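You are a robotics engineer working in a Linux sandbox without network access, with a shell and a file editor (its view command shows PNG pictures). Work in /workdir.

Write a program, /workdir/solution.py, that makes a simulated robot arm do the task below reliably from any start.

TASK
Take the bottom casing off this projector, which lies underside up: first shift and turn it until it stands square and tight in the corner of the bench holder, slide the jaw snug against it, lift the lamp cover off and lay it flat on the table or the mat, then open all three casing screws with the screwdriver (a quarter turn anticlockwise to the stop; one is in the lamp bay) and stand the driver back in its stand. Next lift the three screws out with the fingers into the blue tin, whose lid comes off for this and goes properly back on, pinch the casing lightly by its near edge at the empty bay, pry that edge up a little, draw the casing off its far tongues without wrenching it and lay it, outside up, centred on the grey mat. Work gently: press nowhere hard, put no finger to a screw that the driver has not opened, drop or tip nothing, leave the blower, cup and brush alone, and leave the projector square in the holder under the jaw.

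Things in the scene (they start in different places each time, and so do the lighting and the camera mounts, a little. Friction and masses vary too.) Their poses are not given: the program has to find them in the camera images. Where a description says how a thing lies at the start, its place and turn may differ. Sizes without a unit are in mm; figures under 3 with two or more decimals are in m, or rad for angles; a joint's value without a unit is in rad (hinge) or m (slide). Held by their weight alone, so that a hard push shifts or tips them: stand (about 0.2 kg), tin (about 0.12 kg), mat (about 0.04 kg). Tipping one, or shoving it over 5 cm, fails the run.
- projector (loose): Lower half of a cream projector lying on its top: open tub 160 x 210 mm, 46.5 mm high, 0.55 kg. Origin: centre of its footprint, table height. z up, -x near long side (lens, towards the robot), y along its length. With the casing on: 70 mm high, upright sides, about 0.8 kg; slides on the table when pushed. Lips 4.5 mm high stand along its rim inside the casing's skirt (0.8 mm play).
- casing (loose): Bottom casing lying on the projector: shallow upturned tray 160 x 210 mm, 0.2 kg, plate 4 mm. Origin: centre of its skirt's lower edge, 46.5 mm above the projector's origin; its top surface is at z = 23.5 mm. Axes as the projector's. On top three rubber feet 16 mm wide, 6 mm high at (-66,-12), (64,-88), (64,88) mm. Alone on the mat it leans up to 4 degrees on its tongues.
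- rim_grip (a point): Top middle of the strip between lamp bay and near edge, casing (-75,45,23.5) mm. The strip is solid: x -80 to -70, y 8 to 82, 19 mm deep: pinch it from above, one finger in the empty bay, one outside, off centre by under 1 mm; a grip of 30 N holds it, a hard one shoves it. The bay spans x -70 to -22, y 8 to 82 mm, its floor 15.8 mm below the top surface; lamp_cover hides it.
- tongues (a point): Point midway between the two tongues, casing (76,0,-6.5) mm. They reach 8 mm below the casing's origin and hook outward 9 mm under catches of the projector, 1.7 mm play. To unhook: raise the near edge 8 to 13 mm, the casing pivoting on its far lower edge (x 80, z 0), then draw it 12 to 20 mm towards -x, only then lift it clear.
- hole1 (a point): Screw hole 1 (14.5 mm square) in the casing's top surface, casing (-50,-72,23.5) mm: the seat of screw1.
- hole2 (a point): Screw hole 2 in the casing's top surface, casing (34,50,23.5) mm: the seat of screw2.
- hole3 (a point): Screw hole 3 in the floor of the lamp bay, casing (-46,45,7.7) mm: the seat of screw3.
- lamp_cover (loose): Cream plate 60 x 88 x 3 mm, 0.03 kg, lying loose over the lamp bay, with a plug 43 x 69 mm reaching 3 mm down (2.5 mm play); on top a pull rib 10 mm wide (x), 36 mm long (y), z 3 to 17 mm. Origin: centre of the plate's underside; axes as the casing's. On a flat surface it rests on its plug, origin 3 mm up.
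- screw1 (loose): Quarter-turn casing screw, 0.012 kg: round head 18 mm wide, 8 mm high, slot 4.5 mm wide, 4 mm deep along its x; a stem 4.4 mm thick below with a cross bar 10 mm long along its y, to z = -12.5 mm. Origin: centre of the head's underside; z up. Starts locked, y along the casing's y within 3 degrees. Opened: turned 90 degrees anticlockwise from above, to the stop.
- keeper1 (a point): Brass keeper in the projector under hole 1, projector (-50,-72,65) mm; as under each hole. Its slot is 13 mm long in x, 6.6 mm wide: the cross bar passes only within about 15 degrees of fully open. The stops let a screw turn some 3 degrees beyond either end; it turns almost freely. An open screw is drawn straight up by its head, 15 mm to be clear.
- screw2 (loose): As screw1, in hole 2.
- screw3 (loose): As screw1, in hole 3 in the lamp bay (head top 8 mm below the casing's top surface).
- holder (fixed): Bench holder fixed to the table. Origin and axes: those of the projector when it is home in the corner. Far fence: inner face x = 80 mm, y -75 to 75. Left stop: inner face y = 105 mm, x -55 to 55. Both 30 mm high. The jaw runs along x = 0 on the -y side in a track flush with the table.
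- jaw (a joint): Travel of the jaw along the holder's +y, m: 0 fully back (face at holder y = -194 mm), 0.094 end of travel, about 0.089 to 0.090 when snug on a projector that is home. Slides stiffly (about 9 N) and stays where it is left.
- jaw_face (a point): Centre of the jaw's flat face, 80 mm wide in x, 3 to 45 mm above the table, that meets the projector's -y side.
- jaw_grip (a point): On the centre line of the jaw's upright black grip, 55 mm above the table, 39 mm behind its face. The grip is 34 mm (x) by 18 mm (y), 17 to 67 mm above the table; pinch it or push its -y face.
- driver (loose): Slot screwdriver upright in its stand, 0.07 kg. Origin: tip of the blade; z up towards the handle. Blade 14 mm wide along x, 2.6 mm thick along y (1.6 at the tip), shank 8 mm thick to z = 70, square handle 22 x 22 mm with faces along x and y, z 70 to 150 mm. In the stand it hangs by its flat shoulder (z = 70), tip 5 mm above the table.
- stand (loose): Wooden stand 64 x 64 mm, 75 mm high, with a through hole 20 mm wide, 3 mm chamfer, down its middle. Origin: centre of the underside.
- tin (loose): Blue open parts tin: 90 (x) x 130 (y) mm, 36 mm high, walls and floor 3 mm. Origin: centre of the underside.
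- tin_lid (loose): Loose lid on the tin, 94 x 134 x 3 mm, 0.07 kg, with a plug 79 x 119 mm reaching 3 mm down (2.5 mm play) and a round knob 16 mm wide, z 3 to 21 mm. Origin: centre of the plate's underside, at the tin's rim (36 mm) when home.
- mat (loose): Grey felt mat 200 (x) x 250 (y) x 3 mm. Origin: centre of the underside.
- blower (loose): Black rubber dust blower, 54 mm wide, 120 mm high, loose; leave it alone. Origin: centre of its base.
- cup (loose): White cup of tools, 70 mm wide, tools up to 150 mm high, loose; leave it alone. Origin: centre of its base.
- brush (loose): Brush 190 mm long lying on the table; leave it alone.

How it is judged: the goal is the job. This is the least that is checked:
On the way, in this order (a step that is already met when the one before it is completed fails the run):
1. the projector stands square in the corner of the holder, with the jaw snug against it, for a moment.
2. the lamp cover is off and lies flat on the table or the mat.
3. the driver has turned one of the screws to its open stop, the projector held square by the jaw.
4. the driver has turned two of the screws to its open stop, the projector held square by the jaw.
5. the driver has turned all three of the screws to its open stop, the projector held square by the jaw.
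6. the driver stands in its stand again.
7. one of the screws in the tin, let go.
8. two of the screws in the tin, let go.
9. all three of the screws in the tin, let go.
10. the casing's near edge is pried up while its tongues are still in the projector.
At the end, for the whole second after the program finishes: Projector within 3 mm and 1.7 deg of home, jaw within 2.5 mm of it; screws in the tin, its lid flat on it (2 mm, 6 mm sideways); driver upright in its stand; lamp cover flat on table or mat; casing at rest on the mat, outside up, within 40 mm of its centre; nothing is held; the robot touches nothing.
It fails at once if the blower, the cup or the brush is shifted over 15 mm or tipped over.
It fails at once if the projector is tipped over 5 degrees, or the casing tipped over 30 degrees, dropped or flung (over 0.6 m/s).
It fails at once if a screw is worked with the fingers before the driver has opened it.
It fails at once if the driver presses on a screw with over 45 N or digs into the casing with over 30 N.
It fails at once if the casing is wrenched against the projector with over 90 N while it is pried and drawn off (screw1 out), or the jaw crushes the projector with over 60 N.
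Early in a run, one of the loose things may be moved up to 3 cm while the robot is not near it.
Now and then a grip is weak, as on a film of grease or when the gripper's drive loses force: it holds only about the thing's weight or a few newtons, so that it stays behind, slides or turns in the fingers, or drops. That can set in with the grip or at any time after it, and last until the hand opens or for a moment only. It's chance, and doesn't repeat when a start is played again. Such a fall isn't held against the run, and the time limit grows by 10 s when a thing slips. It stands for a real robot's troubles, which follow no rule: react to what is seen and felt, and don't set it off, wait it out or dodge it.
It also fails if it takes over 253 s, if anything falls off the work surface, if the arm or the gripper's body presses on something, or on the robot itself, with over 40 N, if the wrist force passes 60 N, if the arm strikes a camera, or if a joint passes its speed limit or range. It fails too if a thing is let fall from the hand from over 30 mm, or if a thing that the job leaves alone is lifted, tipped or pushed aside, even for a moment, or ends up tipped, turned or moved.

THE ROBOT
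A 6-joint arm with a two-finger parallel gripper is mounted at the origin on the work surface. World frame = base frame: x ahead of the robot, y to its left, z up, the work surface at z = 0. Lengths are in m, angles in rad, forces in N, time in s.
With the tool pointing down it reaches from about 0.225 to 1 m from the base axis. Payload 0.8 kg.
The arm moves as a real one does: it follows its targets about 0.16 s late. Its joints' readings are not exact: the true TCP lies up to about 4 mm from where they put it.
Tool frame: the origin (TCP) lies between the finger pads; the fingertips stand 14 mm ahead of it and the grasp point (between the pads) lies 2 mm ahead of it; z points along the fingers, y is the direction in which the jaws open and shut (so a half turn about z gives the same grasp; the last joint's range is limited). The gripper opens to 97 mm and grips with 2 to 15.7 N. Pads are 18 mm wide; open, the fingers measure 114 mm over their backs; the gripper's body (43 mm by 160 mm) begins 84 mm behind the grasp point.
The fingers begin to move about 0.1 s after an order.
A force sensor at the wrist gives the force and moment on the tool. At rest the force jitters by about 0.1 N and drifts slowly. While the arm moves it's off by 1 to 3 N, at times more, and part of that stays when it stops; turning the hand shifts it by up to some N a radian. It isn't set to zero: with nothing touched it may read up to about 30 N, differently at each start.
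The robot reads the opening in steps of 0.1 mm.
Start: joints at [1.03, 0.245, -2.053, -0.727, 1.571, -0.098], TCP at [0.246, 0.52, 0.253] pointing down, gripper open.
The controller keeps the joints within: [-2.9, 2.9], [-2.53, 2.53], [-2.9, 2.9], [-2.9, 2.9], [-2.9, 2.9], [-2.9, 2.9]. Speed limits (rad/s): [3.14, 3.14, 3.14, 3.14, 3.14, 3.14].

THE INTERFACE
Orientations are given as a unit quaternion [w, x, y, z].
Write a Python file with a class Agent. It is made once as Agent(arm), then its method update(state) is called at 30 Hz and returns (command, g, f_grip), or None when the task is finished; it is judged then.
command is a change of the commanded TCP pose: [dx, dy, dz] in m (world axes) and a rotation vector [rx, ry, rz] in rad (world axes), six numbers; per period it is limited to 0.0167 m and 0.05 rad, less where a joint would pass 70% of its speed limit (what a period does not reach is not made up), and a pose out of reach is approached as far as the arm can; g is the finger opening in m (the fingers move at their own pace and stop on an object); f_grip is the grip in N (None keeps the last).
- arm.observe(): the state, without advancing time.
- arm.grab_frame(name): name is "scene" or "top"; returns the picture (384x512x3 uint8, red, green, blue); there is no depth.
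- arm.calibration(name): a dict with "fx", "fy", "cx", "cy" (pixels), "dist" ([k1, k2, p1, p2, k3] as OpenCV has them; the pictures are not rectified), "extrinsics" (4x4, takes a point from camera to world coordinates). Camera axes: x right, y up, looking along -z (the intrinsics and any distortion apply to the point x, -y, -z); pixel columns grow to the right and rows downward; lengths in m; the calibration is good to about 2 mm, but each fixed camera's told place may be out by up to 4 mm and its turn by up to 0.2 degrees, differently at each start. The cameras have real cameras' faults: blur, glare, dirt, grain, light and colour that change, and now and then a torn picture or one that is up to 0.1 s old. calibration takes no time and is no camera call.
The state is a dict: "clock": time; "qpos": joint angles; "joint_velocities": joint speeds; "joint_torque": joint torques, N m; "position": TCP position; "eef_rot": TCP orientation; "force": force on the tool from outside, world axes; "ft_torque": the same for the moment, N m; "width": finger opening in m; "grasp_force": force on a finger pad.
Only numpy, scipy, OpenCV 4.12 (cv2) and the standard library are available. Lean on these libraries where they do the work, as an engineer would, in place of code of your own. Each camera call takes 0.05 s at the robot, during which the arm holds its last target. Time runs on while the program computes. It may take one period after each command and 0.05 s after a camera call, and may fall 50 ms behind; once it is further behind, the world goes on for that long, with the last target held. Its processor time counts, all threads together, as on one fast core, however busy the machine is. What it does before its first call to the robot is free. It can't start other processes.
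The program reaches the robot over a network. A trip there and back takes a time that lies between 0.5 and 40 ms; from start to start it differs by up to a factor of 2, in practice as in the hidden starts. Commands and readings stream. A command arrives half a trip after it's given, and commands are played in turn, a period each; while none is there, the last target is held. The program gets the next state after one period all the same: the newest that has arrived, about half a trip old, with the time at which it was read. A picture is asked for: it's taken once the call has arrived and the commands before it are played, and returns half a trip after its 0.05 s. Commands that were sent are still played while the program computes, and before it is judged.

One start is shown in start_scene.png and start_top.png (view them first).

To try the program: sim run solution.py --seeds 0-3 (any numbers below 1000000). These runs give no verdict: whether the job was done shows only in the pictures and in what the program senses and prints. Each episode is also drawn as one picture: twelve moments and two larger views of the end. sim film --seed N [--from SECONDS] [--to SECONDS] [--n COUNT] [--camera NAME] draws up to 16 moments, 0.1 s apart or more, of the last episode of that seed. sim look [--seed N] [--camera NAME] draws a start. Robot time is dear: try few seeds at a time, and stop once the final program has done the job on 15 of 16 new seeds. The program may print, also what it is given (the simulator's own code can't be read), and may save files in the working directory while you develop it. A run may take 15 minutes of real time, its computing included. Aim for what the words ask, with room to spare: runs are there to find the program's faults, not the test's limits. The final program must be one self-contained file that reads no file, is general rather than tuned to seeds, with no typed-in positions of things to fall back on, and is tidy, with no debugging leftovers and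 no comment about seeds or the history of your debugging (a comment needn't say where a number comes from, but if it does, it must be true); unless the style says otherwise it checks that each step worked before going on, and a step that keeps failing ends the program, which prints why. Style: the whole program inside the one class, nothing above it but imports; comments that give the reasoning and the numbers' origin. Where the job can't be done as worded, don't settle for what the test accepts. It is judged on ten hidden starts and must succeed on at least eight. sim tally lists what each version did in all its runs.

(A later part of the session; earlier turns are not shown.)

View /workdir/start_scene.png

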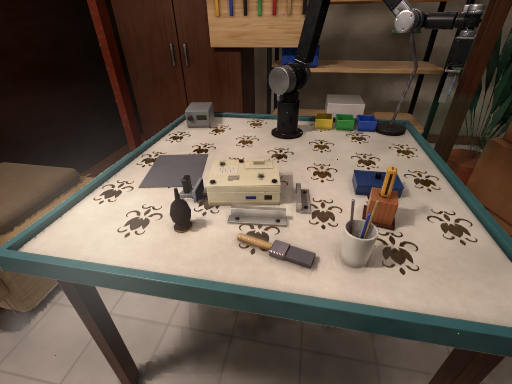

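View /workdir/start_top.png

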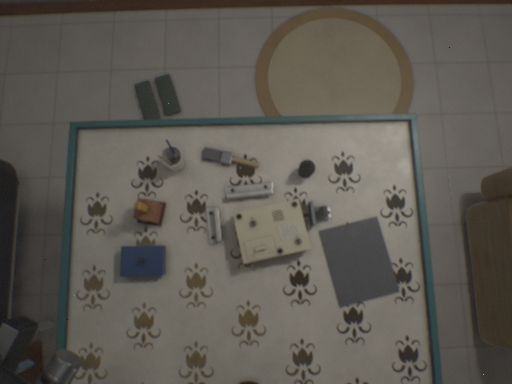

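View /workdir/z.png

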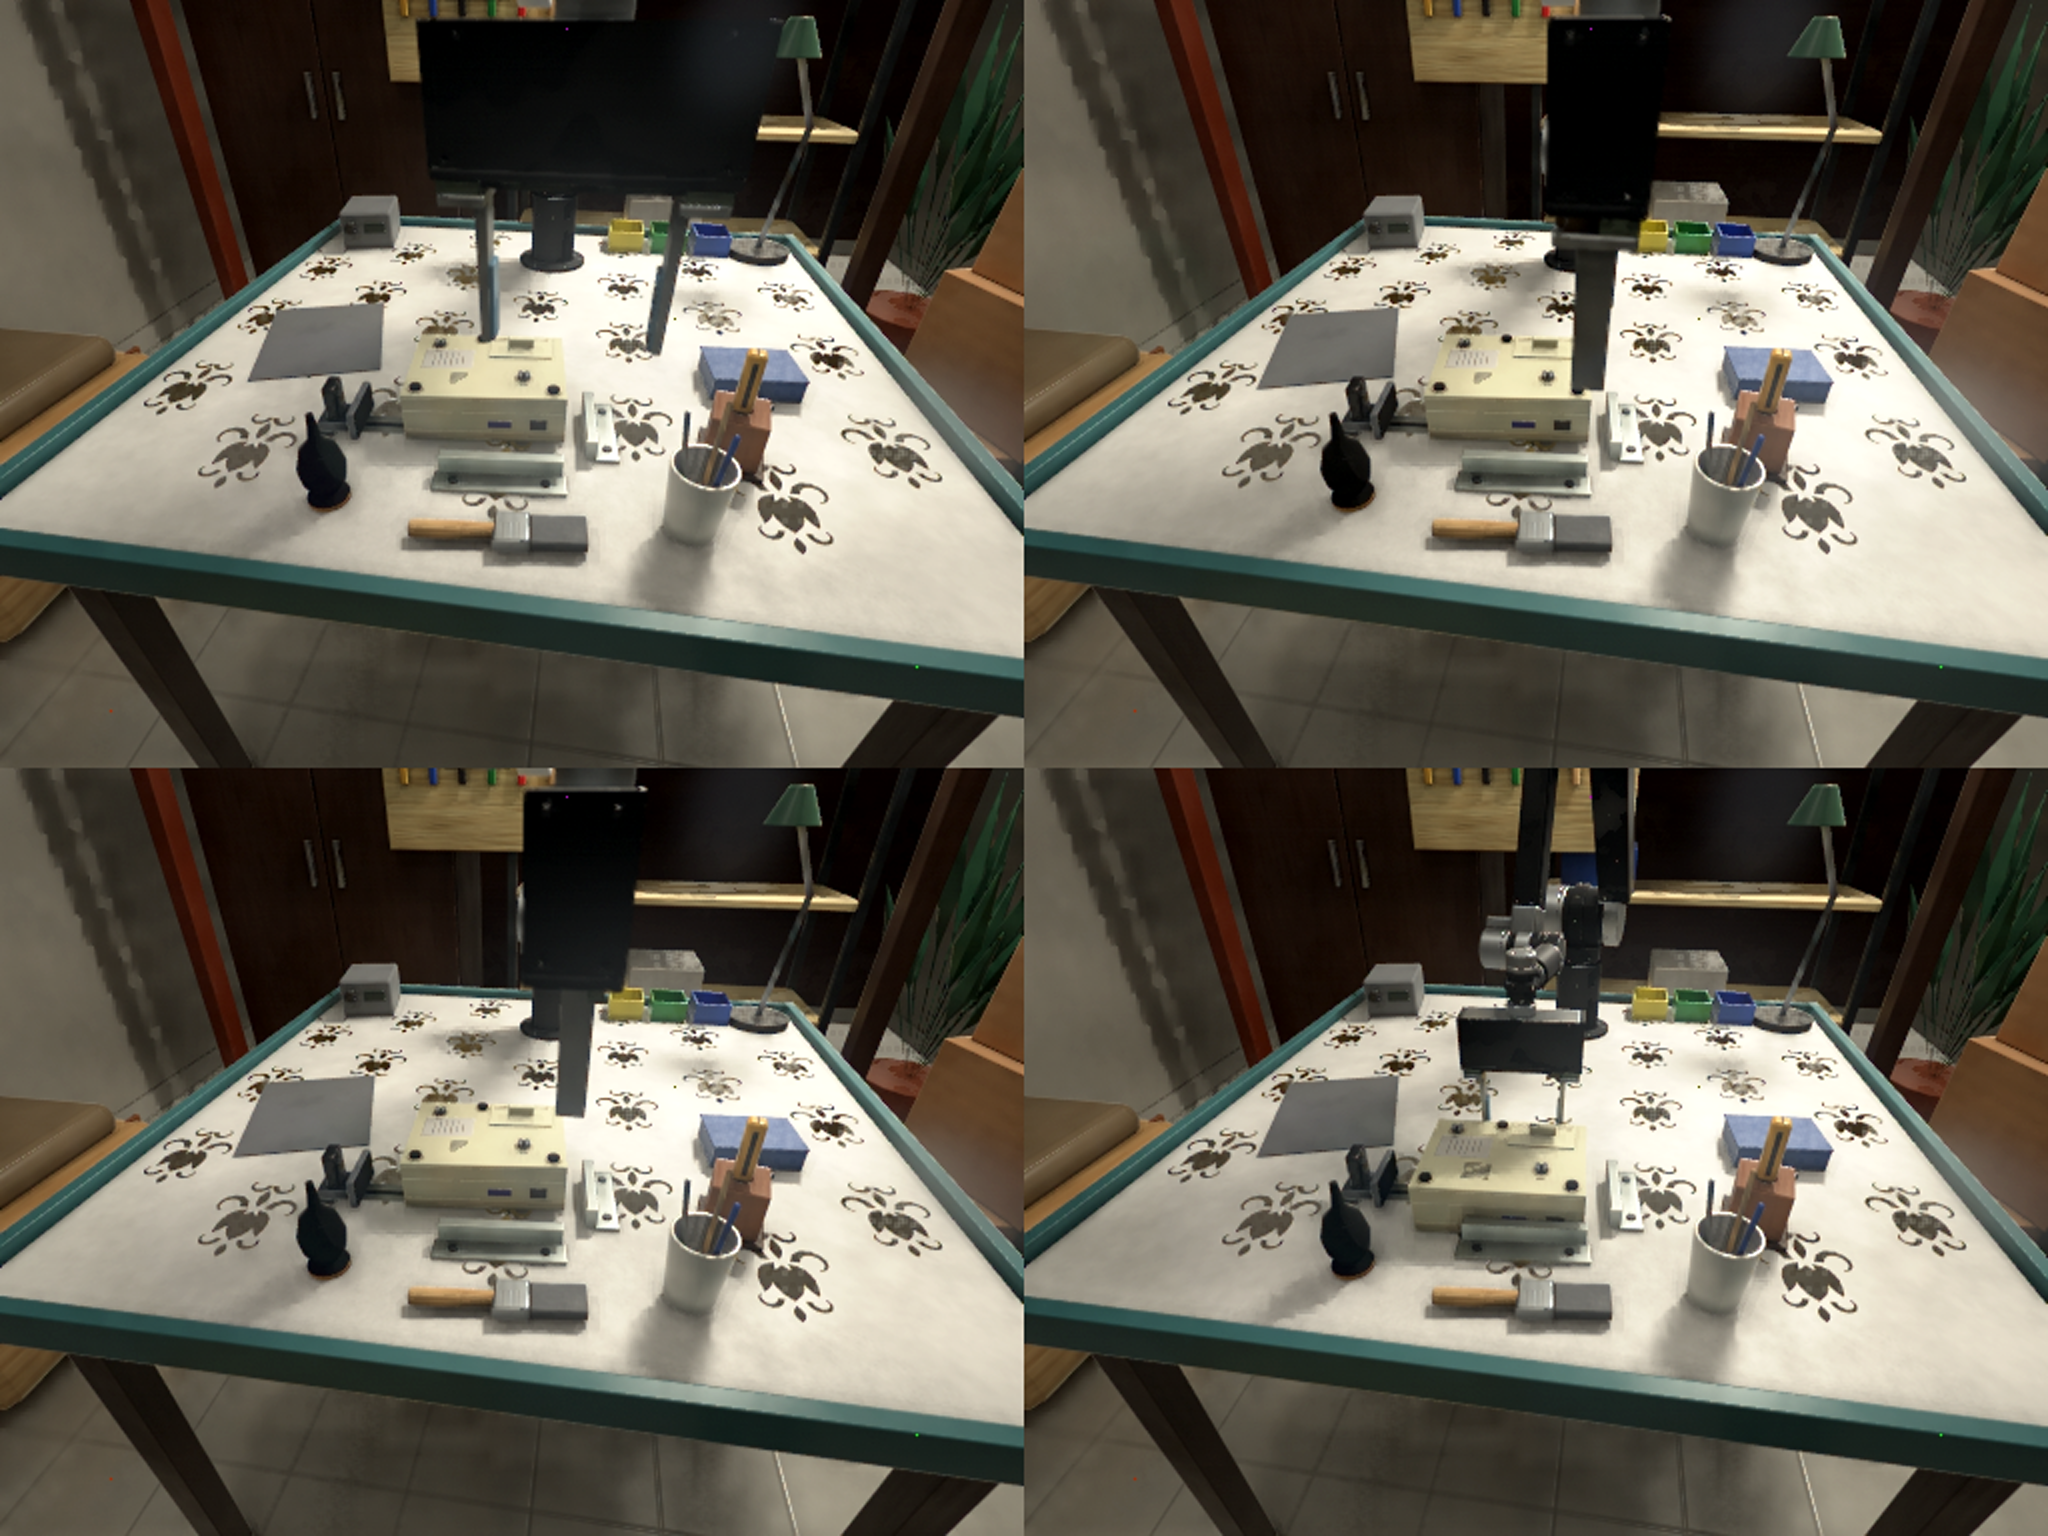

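```bash
cd /workdir; cat > dev/kin.py <<'E'
import pickle,numpy as np
from scipy.spatial.transform import Rotation as Ro
from scipy.optimize import least_squares
L,P=pickle.load(open('dev/e1.pkl','rb'))
np.set_printoptions(precision=4,suppress=True,linewidth=200)
Q=np.array([l['qpos'] for l in L]);X=np.array([l['position'] for l in L]);RR=Ro.from_quat([l['eef_rot'] for l in L],scalar_first=True)
r=X[:,0]*np.cos(Q[:,0])+X[:,1]*np.sin(Q[:,0]);t=-X[:,0]*np.sin(Q[:,0])+X[:,1]*np.cos(Q[:,0])
a=Q[:,1];b=Q[:,1]-Q[:,2];c=b+Q[:,3]-np.pi/2
A=np.c_[np.sin(a),np.cos(a),np.sin(b),np.cos(b),c,np.ones(len(a))]
for y in(r,X[:,2]):
    k=np.linalg.lstsq(A,y,rcond=None)[0];print(k,np.std(A@k-y))
A=np.c_[Q[:,4]-np.pi/2,np.ones(len(a))];k=np.linalg.lstsq(A,t,rcond=None)[0];print(k,np.std(A@k-t))
M=(Ro.from_euler('z',-Q[:,:1])*RR).as_matrix()
print(np.polyfit(c,M[:,0,2],1),np.polyfit(Q[:,4]-np.pi/2,M[:,1,2],1),np.polyfit(Q[:,5],np.arctan2(M[:,1,0],M[:,0,0]),1))
E
python3 dev/kin.py; python3 -c "import matplotlib"
```

```text
[ 0.4906  0.      0.4089  0.     -0.1972  0.1475] 1.522598438308265e-06
[-0.      0.4905  0.      0.4089 -0.1473  0.0484] 2.1023509533844516e-06
[0.1971 0.0565] 8.623011291008515e-11
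[-1.  0.] [1. 0.] [-1.  0.]
Traceback (most recent call last):
  File "<string>", line 1, in <module>
    import matplotlib
ModuleNotFoundError: No module named 'matplotlib'
```

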